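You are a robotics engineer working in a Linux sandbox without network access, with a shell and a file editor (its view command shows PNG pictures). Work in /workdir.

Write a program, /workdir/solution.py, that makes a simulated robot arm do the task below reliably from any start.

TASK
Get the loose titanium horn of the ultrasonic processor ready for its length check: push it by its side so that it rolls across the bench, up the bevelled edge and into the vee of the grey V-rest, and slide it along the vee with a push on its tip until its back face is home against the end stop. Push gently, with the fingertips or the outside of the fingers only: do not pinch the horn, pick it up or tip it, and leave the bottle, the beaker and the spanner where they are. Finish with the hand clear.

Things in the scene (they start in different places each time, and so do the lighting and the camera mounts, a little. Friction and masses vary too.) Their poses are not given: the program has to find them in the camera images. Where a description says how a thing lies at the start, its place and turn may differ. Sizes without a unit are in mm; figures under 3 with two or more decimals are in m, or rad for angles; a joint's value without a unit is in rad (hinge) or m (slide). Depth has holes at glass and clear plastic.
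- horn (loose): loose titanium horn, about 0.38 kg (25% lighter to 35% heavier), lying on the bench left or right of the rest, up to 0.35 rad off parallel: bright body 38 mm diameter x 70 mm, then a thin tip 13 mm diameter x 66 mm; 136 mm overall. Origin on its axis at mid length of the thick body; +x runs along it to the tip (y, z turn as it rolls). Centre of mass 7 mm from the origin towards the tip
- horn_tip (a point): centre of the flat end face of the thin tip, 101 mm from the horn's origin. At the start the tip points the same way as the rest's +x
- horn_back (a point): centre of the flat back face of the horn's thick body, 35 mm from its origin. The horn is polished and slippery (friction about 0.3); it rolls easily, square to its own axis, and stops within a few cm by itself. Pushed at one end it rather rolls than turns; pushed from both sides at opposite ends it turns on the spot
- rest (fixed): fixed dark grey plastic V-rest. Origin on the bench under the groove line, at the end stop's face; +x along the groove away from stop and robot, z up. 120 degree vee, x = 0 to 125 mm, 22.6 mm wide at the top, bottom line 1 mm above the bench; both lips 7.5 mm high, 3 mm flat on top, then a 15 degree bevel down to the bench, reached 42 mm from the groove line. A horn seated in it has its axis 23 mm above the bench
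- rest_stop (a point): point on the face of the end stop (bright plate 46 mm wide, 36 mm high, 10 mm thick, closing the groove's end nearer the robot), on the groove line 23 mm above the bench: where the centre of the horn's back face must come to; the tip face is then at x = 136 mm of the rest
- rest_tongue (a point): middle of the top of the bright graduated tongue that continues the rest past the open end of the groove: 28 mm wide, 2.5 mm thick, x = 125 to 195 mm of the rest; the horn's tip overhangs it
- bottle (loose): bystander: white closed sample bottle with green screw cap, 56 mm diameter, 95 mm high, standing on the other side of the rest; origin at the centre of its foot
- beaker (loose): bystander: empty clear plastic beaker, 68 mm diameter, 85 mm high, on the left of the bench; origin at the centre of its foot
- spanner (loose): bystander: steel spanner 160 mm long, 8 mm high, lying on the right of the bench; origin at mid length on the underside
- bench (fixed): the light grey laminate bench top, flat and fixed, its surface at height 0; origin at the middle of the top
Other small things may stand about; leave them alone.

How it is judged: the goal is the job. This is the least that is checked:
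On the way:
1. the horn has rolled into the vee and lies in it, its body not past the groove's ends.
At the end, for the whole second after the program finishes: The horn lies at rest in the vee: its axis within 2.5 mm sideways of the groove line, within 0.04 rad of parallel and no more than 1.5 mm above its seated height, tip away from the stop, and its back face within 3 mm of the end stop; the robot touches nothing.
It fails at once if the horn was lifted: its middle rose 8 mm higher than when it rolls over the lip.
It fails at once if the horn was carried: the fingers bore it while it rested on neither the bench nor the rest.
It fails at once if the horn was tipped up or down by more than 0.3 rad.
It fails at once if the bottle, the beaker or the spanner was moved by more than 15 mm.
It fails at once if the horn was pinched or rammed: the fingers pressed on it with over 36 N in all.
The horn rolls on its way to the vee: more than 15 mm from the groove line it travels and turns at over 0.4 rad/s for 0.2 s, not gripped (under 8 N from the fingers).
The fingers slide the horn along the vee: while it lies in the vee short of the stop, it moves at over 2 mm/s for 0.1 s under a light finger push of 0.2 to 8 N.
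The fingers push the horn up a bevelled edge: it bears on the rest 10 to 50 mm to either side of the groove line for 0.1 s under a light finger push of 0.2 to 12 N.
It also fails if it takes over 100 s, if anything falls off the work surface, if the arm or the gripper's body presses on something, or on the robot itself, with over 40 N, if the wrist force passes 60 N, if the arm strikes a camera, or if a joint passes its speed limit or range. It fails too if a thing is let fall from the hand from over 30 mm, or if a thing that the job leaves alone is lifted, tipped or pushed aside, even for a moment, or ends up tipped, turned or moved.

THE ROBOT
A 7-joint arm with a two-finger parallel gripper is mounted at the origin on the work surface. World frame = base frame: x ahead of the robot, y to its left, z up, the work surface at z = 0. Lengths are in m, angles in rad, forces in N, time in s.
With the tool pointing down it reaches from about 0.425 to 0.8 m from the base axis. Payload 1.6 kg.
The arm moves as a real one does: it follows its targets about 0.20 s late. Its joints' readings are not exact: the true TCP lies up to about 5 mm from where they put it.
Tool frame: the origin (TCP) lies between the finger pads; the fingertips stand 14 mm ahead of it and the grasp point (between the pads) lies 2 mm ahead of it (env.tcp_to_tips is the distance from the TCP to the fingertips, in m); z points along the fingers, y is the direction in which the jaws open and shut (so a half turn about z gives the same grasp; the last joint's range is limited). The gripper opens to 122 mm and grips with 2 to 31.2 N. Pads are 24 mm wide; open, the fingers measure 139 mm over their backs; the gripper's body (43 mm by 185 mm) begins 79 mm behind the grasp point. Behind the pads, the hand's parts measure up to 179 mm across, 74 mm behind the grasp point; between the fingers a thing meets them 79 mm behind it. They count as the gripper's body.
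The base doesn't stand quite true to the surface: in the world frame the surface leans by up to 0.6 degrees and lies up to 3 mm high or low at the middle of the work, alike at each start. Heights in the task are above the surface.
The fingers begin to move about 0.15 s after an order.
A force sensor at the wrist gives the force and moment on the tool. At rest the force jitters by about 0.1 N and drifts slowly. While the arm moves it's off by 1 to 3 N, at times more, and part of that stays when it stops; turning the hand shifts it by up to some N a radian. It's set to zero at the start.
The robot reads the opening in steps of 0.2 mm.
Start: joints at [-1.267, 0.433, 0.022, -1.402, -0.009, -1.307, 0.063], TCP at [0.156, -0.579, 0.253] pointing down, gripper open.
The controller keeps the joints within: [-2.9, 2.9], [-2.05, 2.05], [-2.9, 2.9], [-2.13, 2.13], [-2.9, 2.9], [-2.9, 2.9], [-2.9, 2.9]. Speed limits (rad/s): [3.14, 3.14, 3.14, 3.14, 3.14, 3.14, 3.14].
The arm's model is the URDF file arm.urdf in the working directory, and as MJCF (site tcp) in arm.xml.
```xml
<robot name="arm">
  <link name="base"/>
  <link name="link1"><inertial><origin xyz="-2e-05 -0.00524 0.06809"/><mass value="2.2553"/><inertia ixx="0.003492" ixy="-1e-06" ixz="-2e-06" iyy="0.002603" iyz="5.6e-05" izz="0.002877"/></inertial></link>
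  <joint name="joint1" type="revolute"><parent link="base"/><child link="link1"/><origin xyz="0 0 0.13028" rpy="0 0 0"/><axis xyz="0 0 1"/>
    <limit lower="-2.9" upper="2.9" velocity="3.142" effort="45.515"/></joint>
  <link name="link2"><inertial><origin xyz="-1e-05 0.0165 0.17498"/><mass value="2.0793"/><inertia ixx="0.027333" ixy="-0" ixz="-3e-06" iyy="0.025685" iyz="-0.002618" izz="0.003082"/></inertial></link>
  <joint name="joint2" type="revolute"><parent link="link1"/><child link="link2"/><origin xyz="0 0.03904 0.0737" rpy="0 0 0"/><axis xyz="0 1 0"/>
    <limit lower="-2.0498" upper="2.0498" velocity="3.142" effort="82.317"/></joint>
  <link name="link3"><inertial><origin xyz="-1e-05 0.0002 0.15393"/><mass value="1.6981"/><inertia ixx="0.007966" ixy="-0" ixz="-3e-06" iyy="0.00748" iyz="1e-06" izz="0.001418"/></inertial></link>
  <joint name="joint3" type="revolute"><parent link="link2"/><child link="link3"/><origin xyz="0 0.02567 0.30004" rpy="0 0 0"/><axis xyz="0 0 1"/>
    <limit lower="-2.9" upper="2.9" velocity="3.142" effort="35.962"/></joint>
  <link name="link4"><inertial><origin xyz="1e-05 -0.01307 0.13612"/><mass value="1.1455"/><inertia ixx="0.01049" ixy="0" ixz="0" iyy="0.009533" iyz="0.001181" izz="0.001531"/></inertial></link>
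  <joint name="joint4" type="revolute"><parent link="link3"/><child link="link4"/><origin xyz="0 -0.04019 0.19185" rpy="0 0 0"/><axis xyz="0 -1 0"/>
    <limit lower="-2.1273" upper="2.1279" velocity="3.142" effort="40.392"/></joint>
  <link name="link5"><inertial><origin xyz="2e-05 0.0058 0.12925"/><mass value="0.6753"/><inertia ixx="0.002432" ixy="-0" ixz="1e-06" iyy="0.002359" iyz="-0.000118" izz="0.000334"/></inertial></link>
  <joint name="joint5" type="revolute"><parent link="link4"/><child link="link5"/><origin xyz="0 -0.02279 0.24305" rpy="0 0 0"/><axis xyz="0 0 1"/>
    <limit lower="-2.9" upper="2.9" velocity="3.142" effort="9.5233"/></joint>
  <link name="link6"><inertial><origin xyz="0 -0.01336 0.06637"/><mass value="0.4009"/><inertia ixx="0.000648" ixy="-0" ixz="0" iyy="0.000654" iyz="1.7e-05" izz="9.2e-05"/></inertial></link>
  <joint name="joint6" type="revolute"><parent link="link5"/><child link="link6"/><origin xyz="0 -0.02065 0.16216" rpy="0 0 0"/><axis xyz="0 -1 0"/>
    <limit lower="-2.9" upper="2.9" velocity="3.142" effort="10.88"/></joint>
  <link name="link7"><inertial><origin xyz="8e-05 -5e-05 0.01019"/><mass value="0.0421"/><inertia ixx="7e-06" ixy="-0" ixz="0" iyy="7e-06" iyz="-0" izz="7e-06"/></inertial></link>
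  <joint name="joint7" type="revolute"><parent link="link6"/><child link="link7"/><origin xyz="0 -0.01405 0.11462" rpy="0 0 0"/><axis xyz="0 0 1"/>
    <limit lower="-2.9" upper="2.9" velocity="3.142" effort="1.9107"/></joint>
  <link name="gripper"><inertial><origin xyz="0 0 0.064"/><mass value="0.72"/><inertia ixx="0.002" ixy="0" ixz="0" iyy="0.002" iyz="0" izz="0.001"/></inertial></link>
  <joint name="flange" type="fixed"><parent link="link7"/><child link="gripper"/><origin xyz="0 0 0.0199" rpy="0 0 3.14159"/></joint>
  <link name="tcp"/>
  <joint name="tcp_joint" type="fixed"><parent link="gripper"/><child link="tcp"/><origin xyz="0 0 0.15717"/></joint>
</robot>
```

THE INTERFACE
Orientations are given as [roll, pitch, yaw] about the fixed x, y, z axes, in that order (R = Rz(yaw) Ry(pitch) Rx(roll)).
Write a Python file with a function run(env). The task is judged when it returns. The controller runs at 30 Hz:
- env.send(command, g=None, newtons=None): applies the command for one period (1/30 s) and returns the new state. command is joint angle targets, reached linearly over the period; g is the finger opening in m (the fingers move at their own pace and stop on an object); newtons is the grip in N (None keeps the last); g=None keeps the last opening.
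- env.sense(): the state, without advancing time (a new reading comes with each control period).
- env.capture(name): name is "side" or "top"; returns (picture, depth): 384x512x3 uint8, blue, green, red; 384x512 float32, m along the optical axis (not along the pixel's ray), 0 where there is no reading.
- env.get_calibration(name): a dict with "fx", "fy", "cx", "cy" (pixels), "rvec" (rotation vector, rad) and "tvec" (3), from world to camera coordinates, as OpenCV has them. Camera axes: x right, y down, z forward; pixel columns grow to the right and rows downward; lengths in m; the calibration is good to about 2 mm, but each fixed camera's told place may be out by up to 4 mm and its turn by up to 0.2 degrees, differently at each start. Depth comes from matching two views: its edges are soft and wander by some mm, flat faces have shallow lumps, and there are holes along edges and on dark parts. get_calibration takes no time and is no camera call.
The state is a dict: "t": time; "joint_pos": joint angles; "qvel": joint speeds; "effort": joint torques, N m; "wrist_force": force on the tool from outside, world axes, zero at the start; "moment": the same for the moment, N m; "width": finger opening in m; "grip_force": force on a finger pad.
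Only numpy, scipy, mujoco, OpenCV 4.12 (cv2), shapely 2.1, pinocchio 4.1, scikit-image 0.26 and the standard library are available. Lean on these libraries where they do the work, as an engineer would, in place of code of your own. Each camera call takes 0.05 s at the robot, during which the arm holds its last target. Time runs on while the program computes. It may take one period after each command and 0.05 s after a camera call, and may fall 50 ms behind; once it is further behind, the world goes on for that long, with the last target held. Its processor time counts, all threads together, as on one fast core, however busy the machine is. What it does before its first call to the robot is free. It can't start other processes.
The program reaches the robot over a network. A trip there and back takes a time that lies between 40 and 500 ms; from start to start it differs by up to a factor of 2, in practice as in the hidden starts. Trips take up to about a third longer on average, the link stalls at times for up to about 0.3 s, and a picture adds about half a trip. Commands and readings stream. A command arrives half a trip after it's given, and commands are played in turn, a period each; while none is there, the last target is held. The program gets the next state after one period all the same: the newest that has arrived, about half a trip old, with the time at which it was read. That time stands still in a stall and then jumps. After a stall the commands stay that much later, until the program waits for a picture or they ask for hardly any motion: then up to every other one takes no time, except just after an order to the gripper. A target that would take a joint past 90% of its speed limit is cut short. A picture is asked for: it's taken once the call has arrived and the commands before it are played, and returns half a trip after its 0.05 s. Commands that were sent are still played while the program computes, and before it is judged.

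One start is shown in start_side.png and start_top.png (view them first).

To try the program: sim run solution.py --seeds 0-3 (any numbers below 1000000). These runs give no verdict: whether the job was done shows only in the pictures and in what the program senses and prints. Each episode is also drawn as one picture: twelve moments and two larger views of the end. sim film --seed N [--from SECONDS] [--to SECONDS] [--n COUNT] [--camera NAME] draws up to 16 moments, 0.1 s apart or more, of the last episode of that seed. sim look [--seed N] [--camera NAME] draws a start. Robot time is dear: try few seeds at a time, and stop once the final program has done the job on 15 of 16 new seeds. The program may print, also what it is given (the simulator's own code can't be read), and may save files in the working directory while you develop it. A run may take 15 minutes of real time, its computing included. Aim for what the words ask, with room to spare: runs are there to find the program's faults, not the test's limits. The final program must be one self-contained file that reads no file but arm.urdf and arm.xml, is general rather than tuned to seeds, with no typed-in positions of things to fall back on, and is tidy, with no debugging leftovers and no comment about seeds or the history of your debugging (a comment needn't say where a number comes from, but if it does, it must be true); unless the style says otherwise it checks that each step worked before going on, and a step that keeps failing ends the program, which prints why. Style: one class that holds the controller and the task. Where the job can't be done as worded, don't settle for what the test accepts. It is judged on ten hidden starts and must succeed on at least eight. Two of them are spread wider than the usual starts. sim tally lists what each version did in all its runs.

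View /workdir/start_side.png

View /workdir/start_top.png

```bash
cd /workdir; ls -la; cat arm.xml; sim --help; nproc
```

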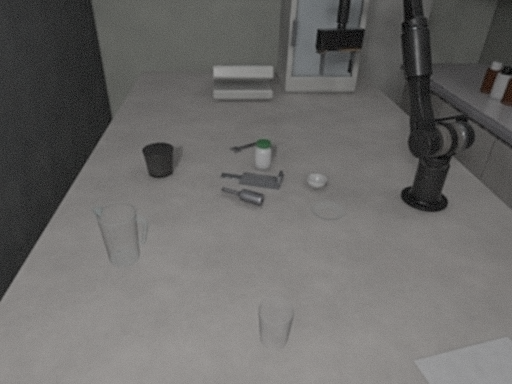

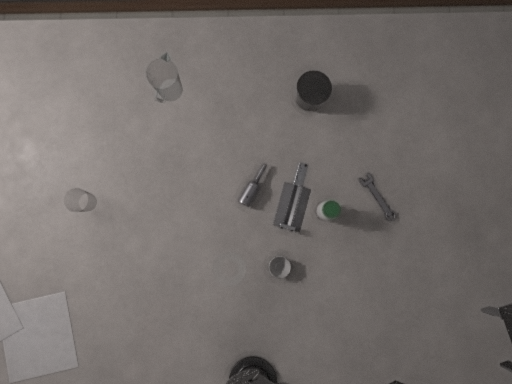

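```text
total 496
drwxr-xr-x  3 agent agent   4096 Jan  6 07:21 .
drwxr-xr-x 23 root  root    4096 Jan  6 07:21 ..
-rw-r--r--  1 agent agent   3451 Jan  1  1970 arm.urdf
-rw-r--r--  1 agent agent   2393 Jan  1  1970 arm.xml
drwxr-xr-x  2 agent agent   4096 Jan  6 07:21 pics
-rw-r--r--  1 agent agent 267190 Jan  1  1970 start_side.png
-rw-r--r--  1 agent agent 216549 Jan  1  1970 start_top.png
<mujoco model="arm">
  <compiler angle="radian" eulerseq="XYZ"/>
  <worldbody>
    <body name="link1" pos="0 0 0.13028" euler="0 0 0">
      <joint name="joint1" axis="0 0 1" range="-2.9 2.9" armature="0.234"/>
      <inertial pos="-2e-05 -0.00524 0.06809" mass="2.2553" fullinertia="0.003492 0.002603 0.002877 -1e-06 -2e-06 5.6e-05"/>
      <body name="link2" pos="0 0.03904 0.0737" euler="0 0 0">
        <joint name="joint2" axis="0 1 0" range="-2.0498 2.0498" armature="0.406"/>
        <inertial pos="-1e-05 0.0165 0.17498" mass="2.0793" fullinertia="0.027333 0.025685 0.003082 -0 -3e-06 -0.002618"/>
        <body name="link3" pos="0 0.02567 0.30004" euler="0 0 0">
          <joint name="joint3" axis="0 0 1" range="-2.9 2.9" armature="0.0949"/>
          <inertial pos="-1e-05 0.0002 0.15393" mass="1.6981" fullinertia="0.007966 0.00748 0.001418 -0 -3e-06 1e-06"/>
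          <body name="link4" pos="0 -0.04019 0.19185" euler="0 0 0">
            <joint name="joint4" axis="0 -1 0" range="-2.1273 2.1279" armature="0.101"/>
            <inertial pos="1e-05 -0.01307 0.13612" mass="1.1455" fullinertia="0.01049 0.009533 0.001531 0 0 0.001181"/>
            <body name="link5" pos="0 -0.02279 0.24305" euler="0 0 0">
              <joint name="joint5" axis="0 0 1" range="-2.9 2.9" armature="0.0191"/>
              <inertial pos="2e-05 0.0058 0.12925" mass="0.6753" fullinertia="0.002432 0.002359 0.000334 -0 1e-06 -0.000118"/>
              <body name="link6" pos="0 -0.02065 0.16216" euler="0 0 0">
                <joint name="joint6" axis="0 -1 0" range="-2.9 2.9" armature="0.0193"/>
                <inertial pos="0 -0.01336 0.06637" mass="0.4009" fullinertia="0.000648 0.000654 9.2e-05 -0 0 1.7e-05"/>
                <body name="link7" pos="0 -0.01405 0.11462" euler="0 0 0">
                  <joint name="joint7" axis="0 0 1" range="-2.9 2.9" armature="0.00217"/>
                  <inertial pos="8e-05 -5e-05 0.01019" mass="0.0421" fullinertia="7e-06 7e-06 7e-06 -0 0 -0"/>
                  <body name="gripper" pos="0 0 0.0199" euler="0 0 3.14159">
                    <inertial pos="0 0 0.064" mass="0.72" diaginertia="0.002 0.002 0.001"/>
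                    <site name="tcp" pos="0 0 0.15717"/>
                  </body>
                </body>
              </body>
            </body>
          </body>
        </body>
      </body>
    </body>
  </worldbody>
</mujoco>usage: sim [-h] {run,look,film,tally} ...

positional arguments:
  {run,look,film,tally}

options:
  -h, --help            show this help message and exit
4
```

```bash
cd /workdir; sim run --help; sim look --help; sim film --help; mkdir -p data; cat > cap.py <<'E'
import numpy as np, pickle, time, os
def run(env):
    out={'s':env.sense()}
    for n in ('top','side'):
        out[n+'_cal']=env.get_calibration(n)
        out[n]=[]
        for i in range(4):
            out[n].append(env.capture(n)); print(env.sense()['t'])
    print(out['s'],out['top_cal'],out['side_cal'],env.tcp_to_tips, [a for a in dir(env) if not a.startswith('_')])
    pickle.dump(out,open('data/cap_%d.pkl'%time.time_ns(),'wb'))
E
sim run cap.py --seeds 0-5; ls -la data pics
```

```text
usage: sim run [-h] [--seeds SEEDS] [--film] program

positional arguments:
  program

options:
  -h, --help     show this help message and exit
  --seeds SEEDS
  --film
usage: sim look [-h] [--seed SEED] [--camera CAMERA]

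options:
  -h, --help       show this help message and exit
  --seed SEED
  --camera CAMERA
usage: sim film [-h] [--seed SEED] [--from START] [--to STOP] [--n N]
                [--camera CAMERA]

options:
  -h, --help       show this help message and exit
  --seed SEED
  --from START
  --to STOP
  --n N
  --camera CAMERA
seed 0: ran (4.18 s)
  peaks (forces smoothed over 0.04 s; joint_speed as a share of its limit): {'wrist_N': 0.06, 'joint_speed': 0.0}
  printed:
    0.25
    0.625
    1.0
    1.3167
    1.7
    2.05
    2.3917
    2.7333
    {'t': 0.0, 'joint_pos': array([-1.26368563,  0.43319548,  0.02579002, -1.4094703 , -0.00388175,
           -1.30424422,  0.06468833]), 'qvel': array([-0.00429925, -0.00399962, -0.00266849, -0.00021954,  0.00429854,
            0.00780869,  0.00405627]), 'effort': array([-6.83879161e-02, -2.61161985e+01, -1.08285229e+00,  7.80441366e+00,
           -3.74097718e-01, -2.68619046e-01,  3.52517732e-03]), 'wrist_force': array([0., 0., 0.]), 'moment': array([-0.00226031, -0.00146205, -0.00339986]), 'grip_force': 0.0, 'width': 0.121923} {'fx': 400.3797023889191, 'fy': 400.3797023889191, 'cx': 253.41184487655858, 'cy': 191.30820434759352, 'rvec': array([ 2.15257831, -2.16431501,  0.14840564]), 'tvec': array([-0.00643314,  0.54955135,  1.11917763])} {'fx': 388.21716565226814, 'fy': 388.21716565226814, 'cx': 249.6330505032598, 'cy': 189.6726055086413, 'rvec': array([ 0.08999158,  2.6822008 , -1.54538665]), 'tvec': array([0.54929451, 0.03103806, 1.19977603])} 0.014 ['PlanningError', 'capture', 'get_calibration', 'send', 'sense', 'tcp_to_tips']
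seed 1: ran (3.46 s)
  peaks (forces smoothed over 0.04 s; joint_speed as a share of its limit): {'wrist_N': 0.06, 'joint_speed': 0.0}
  printed:
    0.1833
    0.4667
    0.7667
    1.0083
    1.2667
    1.575
    1.8417
    2.0917
    {'t': 0.0, 'joint_pos': array([-1.2636768 ,  0.43320357,  0.02577771, -1.40947908, -0.00387926,
           -1.30422088,  0.06467088]), 'qvel': array([-0.00376338, -0.0026387 ,  0.00432297,  0.00295064,  0.00475854,
            0.00502711,  0.00510613]), 'effort': array([-6.78730491e-02, -2.61123674e+01, -1.08101054e+00,  7.80897415e+00,
           -3.70685024e-01, -2.67147636e-01,  3.46519261e-03]), 'wrist_force': array([0., 0., 0.]), 'moment': array([ 0.00335501, -0.00767612,  0.00227106]), 'grip_force': 0.0, 'width': 0.121923} {'fx': 400.3797023889191, 'fy': 400.3797023889191, 'cx': 253.41184487655858, 'cy': 191.30820434759352, 'rvec': array([ 2.13062022, -2.17335238,  0.15424598]), 'tvec': array([0.01383931, 0.54748716, 1.13862676])} {'fx': 388.21716565226814, 'fy': 388.21716565226814, 'cx': 249.6330505032598, 'cy': 189.6726055086413, 'rvec': array([ 0.15288673,  2.70325521, -1.54308469]), 'tvec': array([5.44441627e-01, 2.46175158e-04, 1.22131595e+00])} 0.014 ['PlanningError', 'capture', 'get_calibration', 'send', 'sense', 'tcp_to_tips']
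seed 2: ran (3.52 s)
  peaks (forces smoothed over 0.04 s; joint_speed as a share of its limit): {'wrist_N': 0.06, 'joint_speed': 0.0}
  printed:
    0.2583
    0.5333
    0.8083
    1.0583
    1.3417
    1.5917
    1.8833
    2.15
    {'t': 0.0, 'joint_pos': array([-1.26366492,  0.43320387,  0.02578339, -1.40947112, -0.00388886,
           -1.3042138 ,  0.06467677]), 'qvel': array([ 0.00164964, -0.0011766 ,  0.00256249, -0.00289109,  0.00430616,
            0.0031573 ,  0.00397337]), 'effort': array([-6.84570306e-02, -2.61158839e+01, -1.08673642e+00,  7.80437187e+00,
           -3.73048148e-01, -2.68359035e-01, -6.18761918e-04]), 'wrist_force': array([0., 0., 0.]), 'moment': array([ 0.00084495,  0.00440815, -0.00240085]), 'grip_force': 0.0, 'width': 0.121923} {'fx': 400.3797023889191, 'fy': 400.3797023889191, 'cx': 253.41184487655858, 'cy': 191.30820434759352, 'rvec': array([ 2.18572606, -2.14920898,  0.17855347]), 'tvec': array([-0.01732534,  0.55133994,  1.14353375])} {'fx': 388.21716565226814, 'fy': 388.21716565226814, 'cx': 249.6330505032598, 'cy': 189.6726055086413, 'rvec': array([ 0.08459488,  2.71061355, -1.52954603]), 'tvec': array([0.56263398, 0.02817115, 1.22410945])} 0.014 ['PlanningError', 'capture', 'get_calibration', 'send', 'sense', 'tcp_to_tips']
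seed 3: ran (3.46 s)
  peaks (forces smoothed over 0.04 s; joint_speed as a share of its limit): {'wrist_N': 0.06, 'joint_speed': 0.0}
  printed:
    0.1917
    0.4667
    0.7417
    0.9917
    1.2333
    1.5167
    1.8083
    2.0833
    {'t': 0.0, 'joint_pos': array([-1.26367348,  0.43320229,  0.02577457, -1.40947212, -0.00386738,
           -1.30422553,  0.06467955]), 'qvel': array([-2.63193537e-04, -4.53364285e-04, -3.56764948e-04, -2.03787263e-03,
            2.53077375e-03,  1.58295023e-05,  3.49548940e-03]), 'effort': array([-6.45674665e-02, -2.61142479e+01, -1.08473624e+00,  7.80087311e+00,
           -3.73147749e-01, -2.66135369e-01,  4.26475935e-03]), 'wrist_force': array([0., 0., 0.]), 'moment': array([-0.00223291, -0.00310415, -0.00474678]), 'grip_force': 0.0, 'width': 0.121923} {'fx': 400.3797023889191, 'fy': 400.3797023889191, 'cx': 253.41184487655858, 'cy': 191.30820434759352, 'rvec': array([ 2.19125654, -2.14114016,  0.10728328]), 'tvec': array([0.00561273, 0.53109651, 1.15908831])} {'fx': 388.21716565226814, 'fy': 388.21716565226814, 'cx': 249.6330505032598, 'cy': 189.6726055086413, 'rvec': array([ 0.09533389,  2.6687132 , -1.58201584]), 'tvec': array([0.53336122, 0.04614561, 1.21373573])} 0.014 ['PlanningError', 'capture', 'get_calibration', 'send', 'sense', 'tcp_to_tips']
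seed 4: ran (3.13 s)
  peaks (forces smoothed over 0.04 s; joint_speed as a share of its limit): {'wrist_N': 0.06, 'joint_speed': 0.0}
  printed:
    0.175
    0.3583
    0.5833
    0.8083
    1.0167
    1.2417
    1.5333
    1.7667
    {'t': 0.0, 'joint_pos': array([-1.26367472,  0.43320394,  0.0257809 , -1.40946504, -0.00387742,
           -1.30422613,  0.0646604 ]), 'qvel': array([-0.00169424, -0.00410926, -0.00131594,  0.00064472,  0.00393623,
            0.00151146,  0.00348599]), 'effort': array([-6.70821742e-02, -2.61189845e+01, -1.08613625e+00,  7.80507445e+00,
           -3.74890564e-01, -2.63315471e-01, -1.54684516e-03]), 'wrist_force': array([0., 0., 0.]), 'moment': array([ 0.00881675, -0.00633255,  0.00946818]), 'grip_force': 0.0, 'width': 0.121923} {'fx': 400.3797023889191, 'fy': 400.3797023889191, 'cx': 253.41184487655858, 'cy': 191.30820434759352, 'rvec': array([ 2.1578647 , -2.1304729 ,  0.14153138]), 'tvec': array([0.00220761, 0.55194856, 1.14131183])} {'fx': 388.21716565226814, 'fy': 388.21716565226814, 'cx': 249.6330505032598, 'cy': 189.6726055086413, 'rvec': array([ 0.16094617,  2.68064953, -1.51733584]), 'tvec': array([0.52493638, 0.02391803, 1.22434467])} 0.014 ['PlanningError', 'capture', 'get_calibration', 'send', 'sense', 'tcp_to_tips']
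seed 5: ran (3.48 s)
  peaks (forces smoothed over 0.04 s; joint_speed as a share of its limit): {'wrist_N': 0.06, 'joint_speed': 0.0}
  printed:
    0.1167
    0.525
    0.7833
    1.0333
    1.3
    1.5417
    1.8167
    2.1083
    {'t': 0.0, 'joint_pos': array([-1.26367282,  0.43319459,  0.0257786 , -1.40948558, -0.00387574,
           -1.30423722,  0.06465772]), 'qvel': array([-0.00243212, -0.0057303 ,  0.00148076, -0.00027666,  0.00414605,
           -0.00237629,  0.00136134]), 'effort': array([-6.54842324e-02, -2.61199150e+01, -1.08262499e+00,  7.79910968e+00,
           -3.75581894e-01, -2.69310482e-01,  5.08859088e-03]), 'wrist_force': array([0., 0., 0.]), 'moment': array([-0.00074512,  0.00199444,  0.00319711]), 'grip_force': 0.0, 'width': 0.121923} {'fx': 400.3797023889191, 'fy': 400.3797023889191, 'cx': 253.41184487655858, 'cy': 191.30820434759352, 'rvec': array([ 2.15351423, -2.18282308,  0.16046598]), 'tvec': array([0.00155012, 0.53942839, 1.13668338])} {'fx': 388.21716565226814, 'fy': 388.21716565226814, 'cx': 249.6330505032598, 'cy': 189.6726055086413, 'rvec': array([ 0.14236844,  2.69742603, -1.56776862]), 'tvec': array([0.54102866, 0.02640025, 1.21417253])} 0.014 ['PlanningError', 'capture', 'get_calibration', 'send', 'sense', 'tcp_to_tips']
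6 run
data:
total 64544
drwxr-xr-x 2 agent agent     4096 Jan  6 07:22 .
drwxr-xr-x 4 agent agent     4096 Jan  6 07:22 ..
-rw-r--r-- 1 agent agent 11011869 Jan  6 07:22 cap_1799220141556163043.pkl
-rw-r--r-- 1 agent agent 11011869 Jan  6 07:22 cap_1799220141570184580.pkl
-rw-r--r-- 1 agent agent 11011869 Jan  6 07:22 cap_1799220141720672171.pkl
-rw-r--r-- 1 agent agent 11011869 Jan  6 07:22 cap_1799220141906259431.pkl
-rw-r--r-- 1 agent agent 11011869 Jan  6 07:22 cap_1799220148342161669.pkl
-rw-r--r-- 1 agent agent 11011869 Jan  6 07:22 cap_1799220148364965047.pkl

pics:
total 8
drwxr-xr-x 2 agent agent 4096 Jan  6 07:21 .
drwxr-xr-x 4 agent agent 4096 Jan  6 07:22 ..
```

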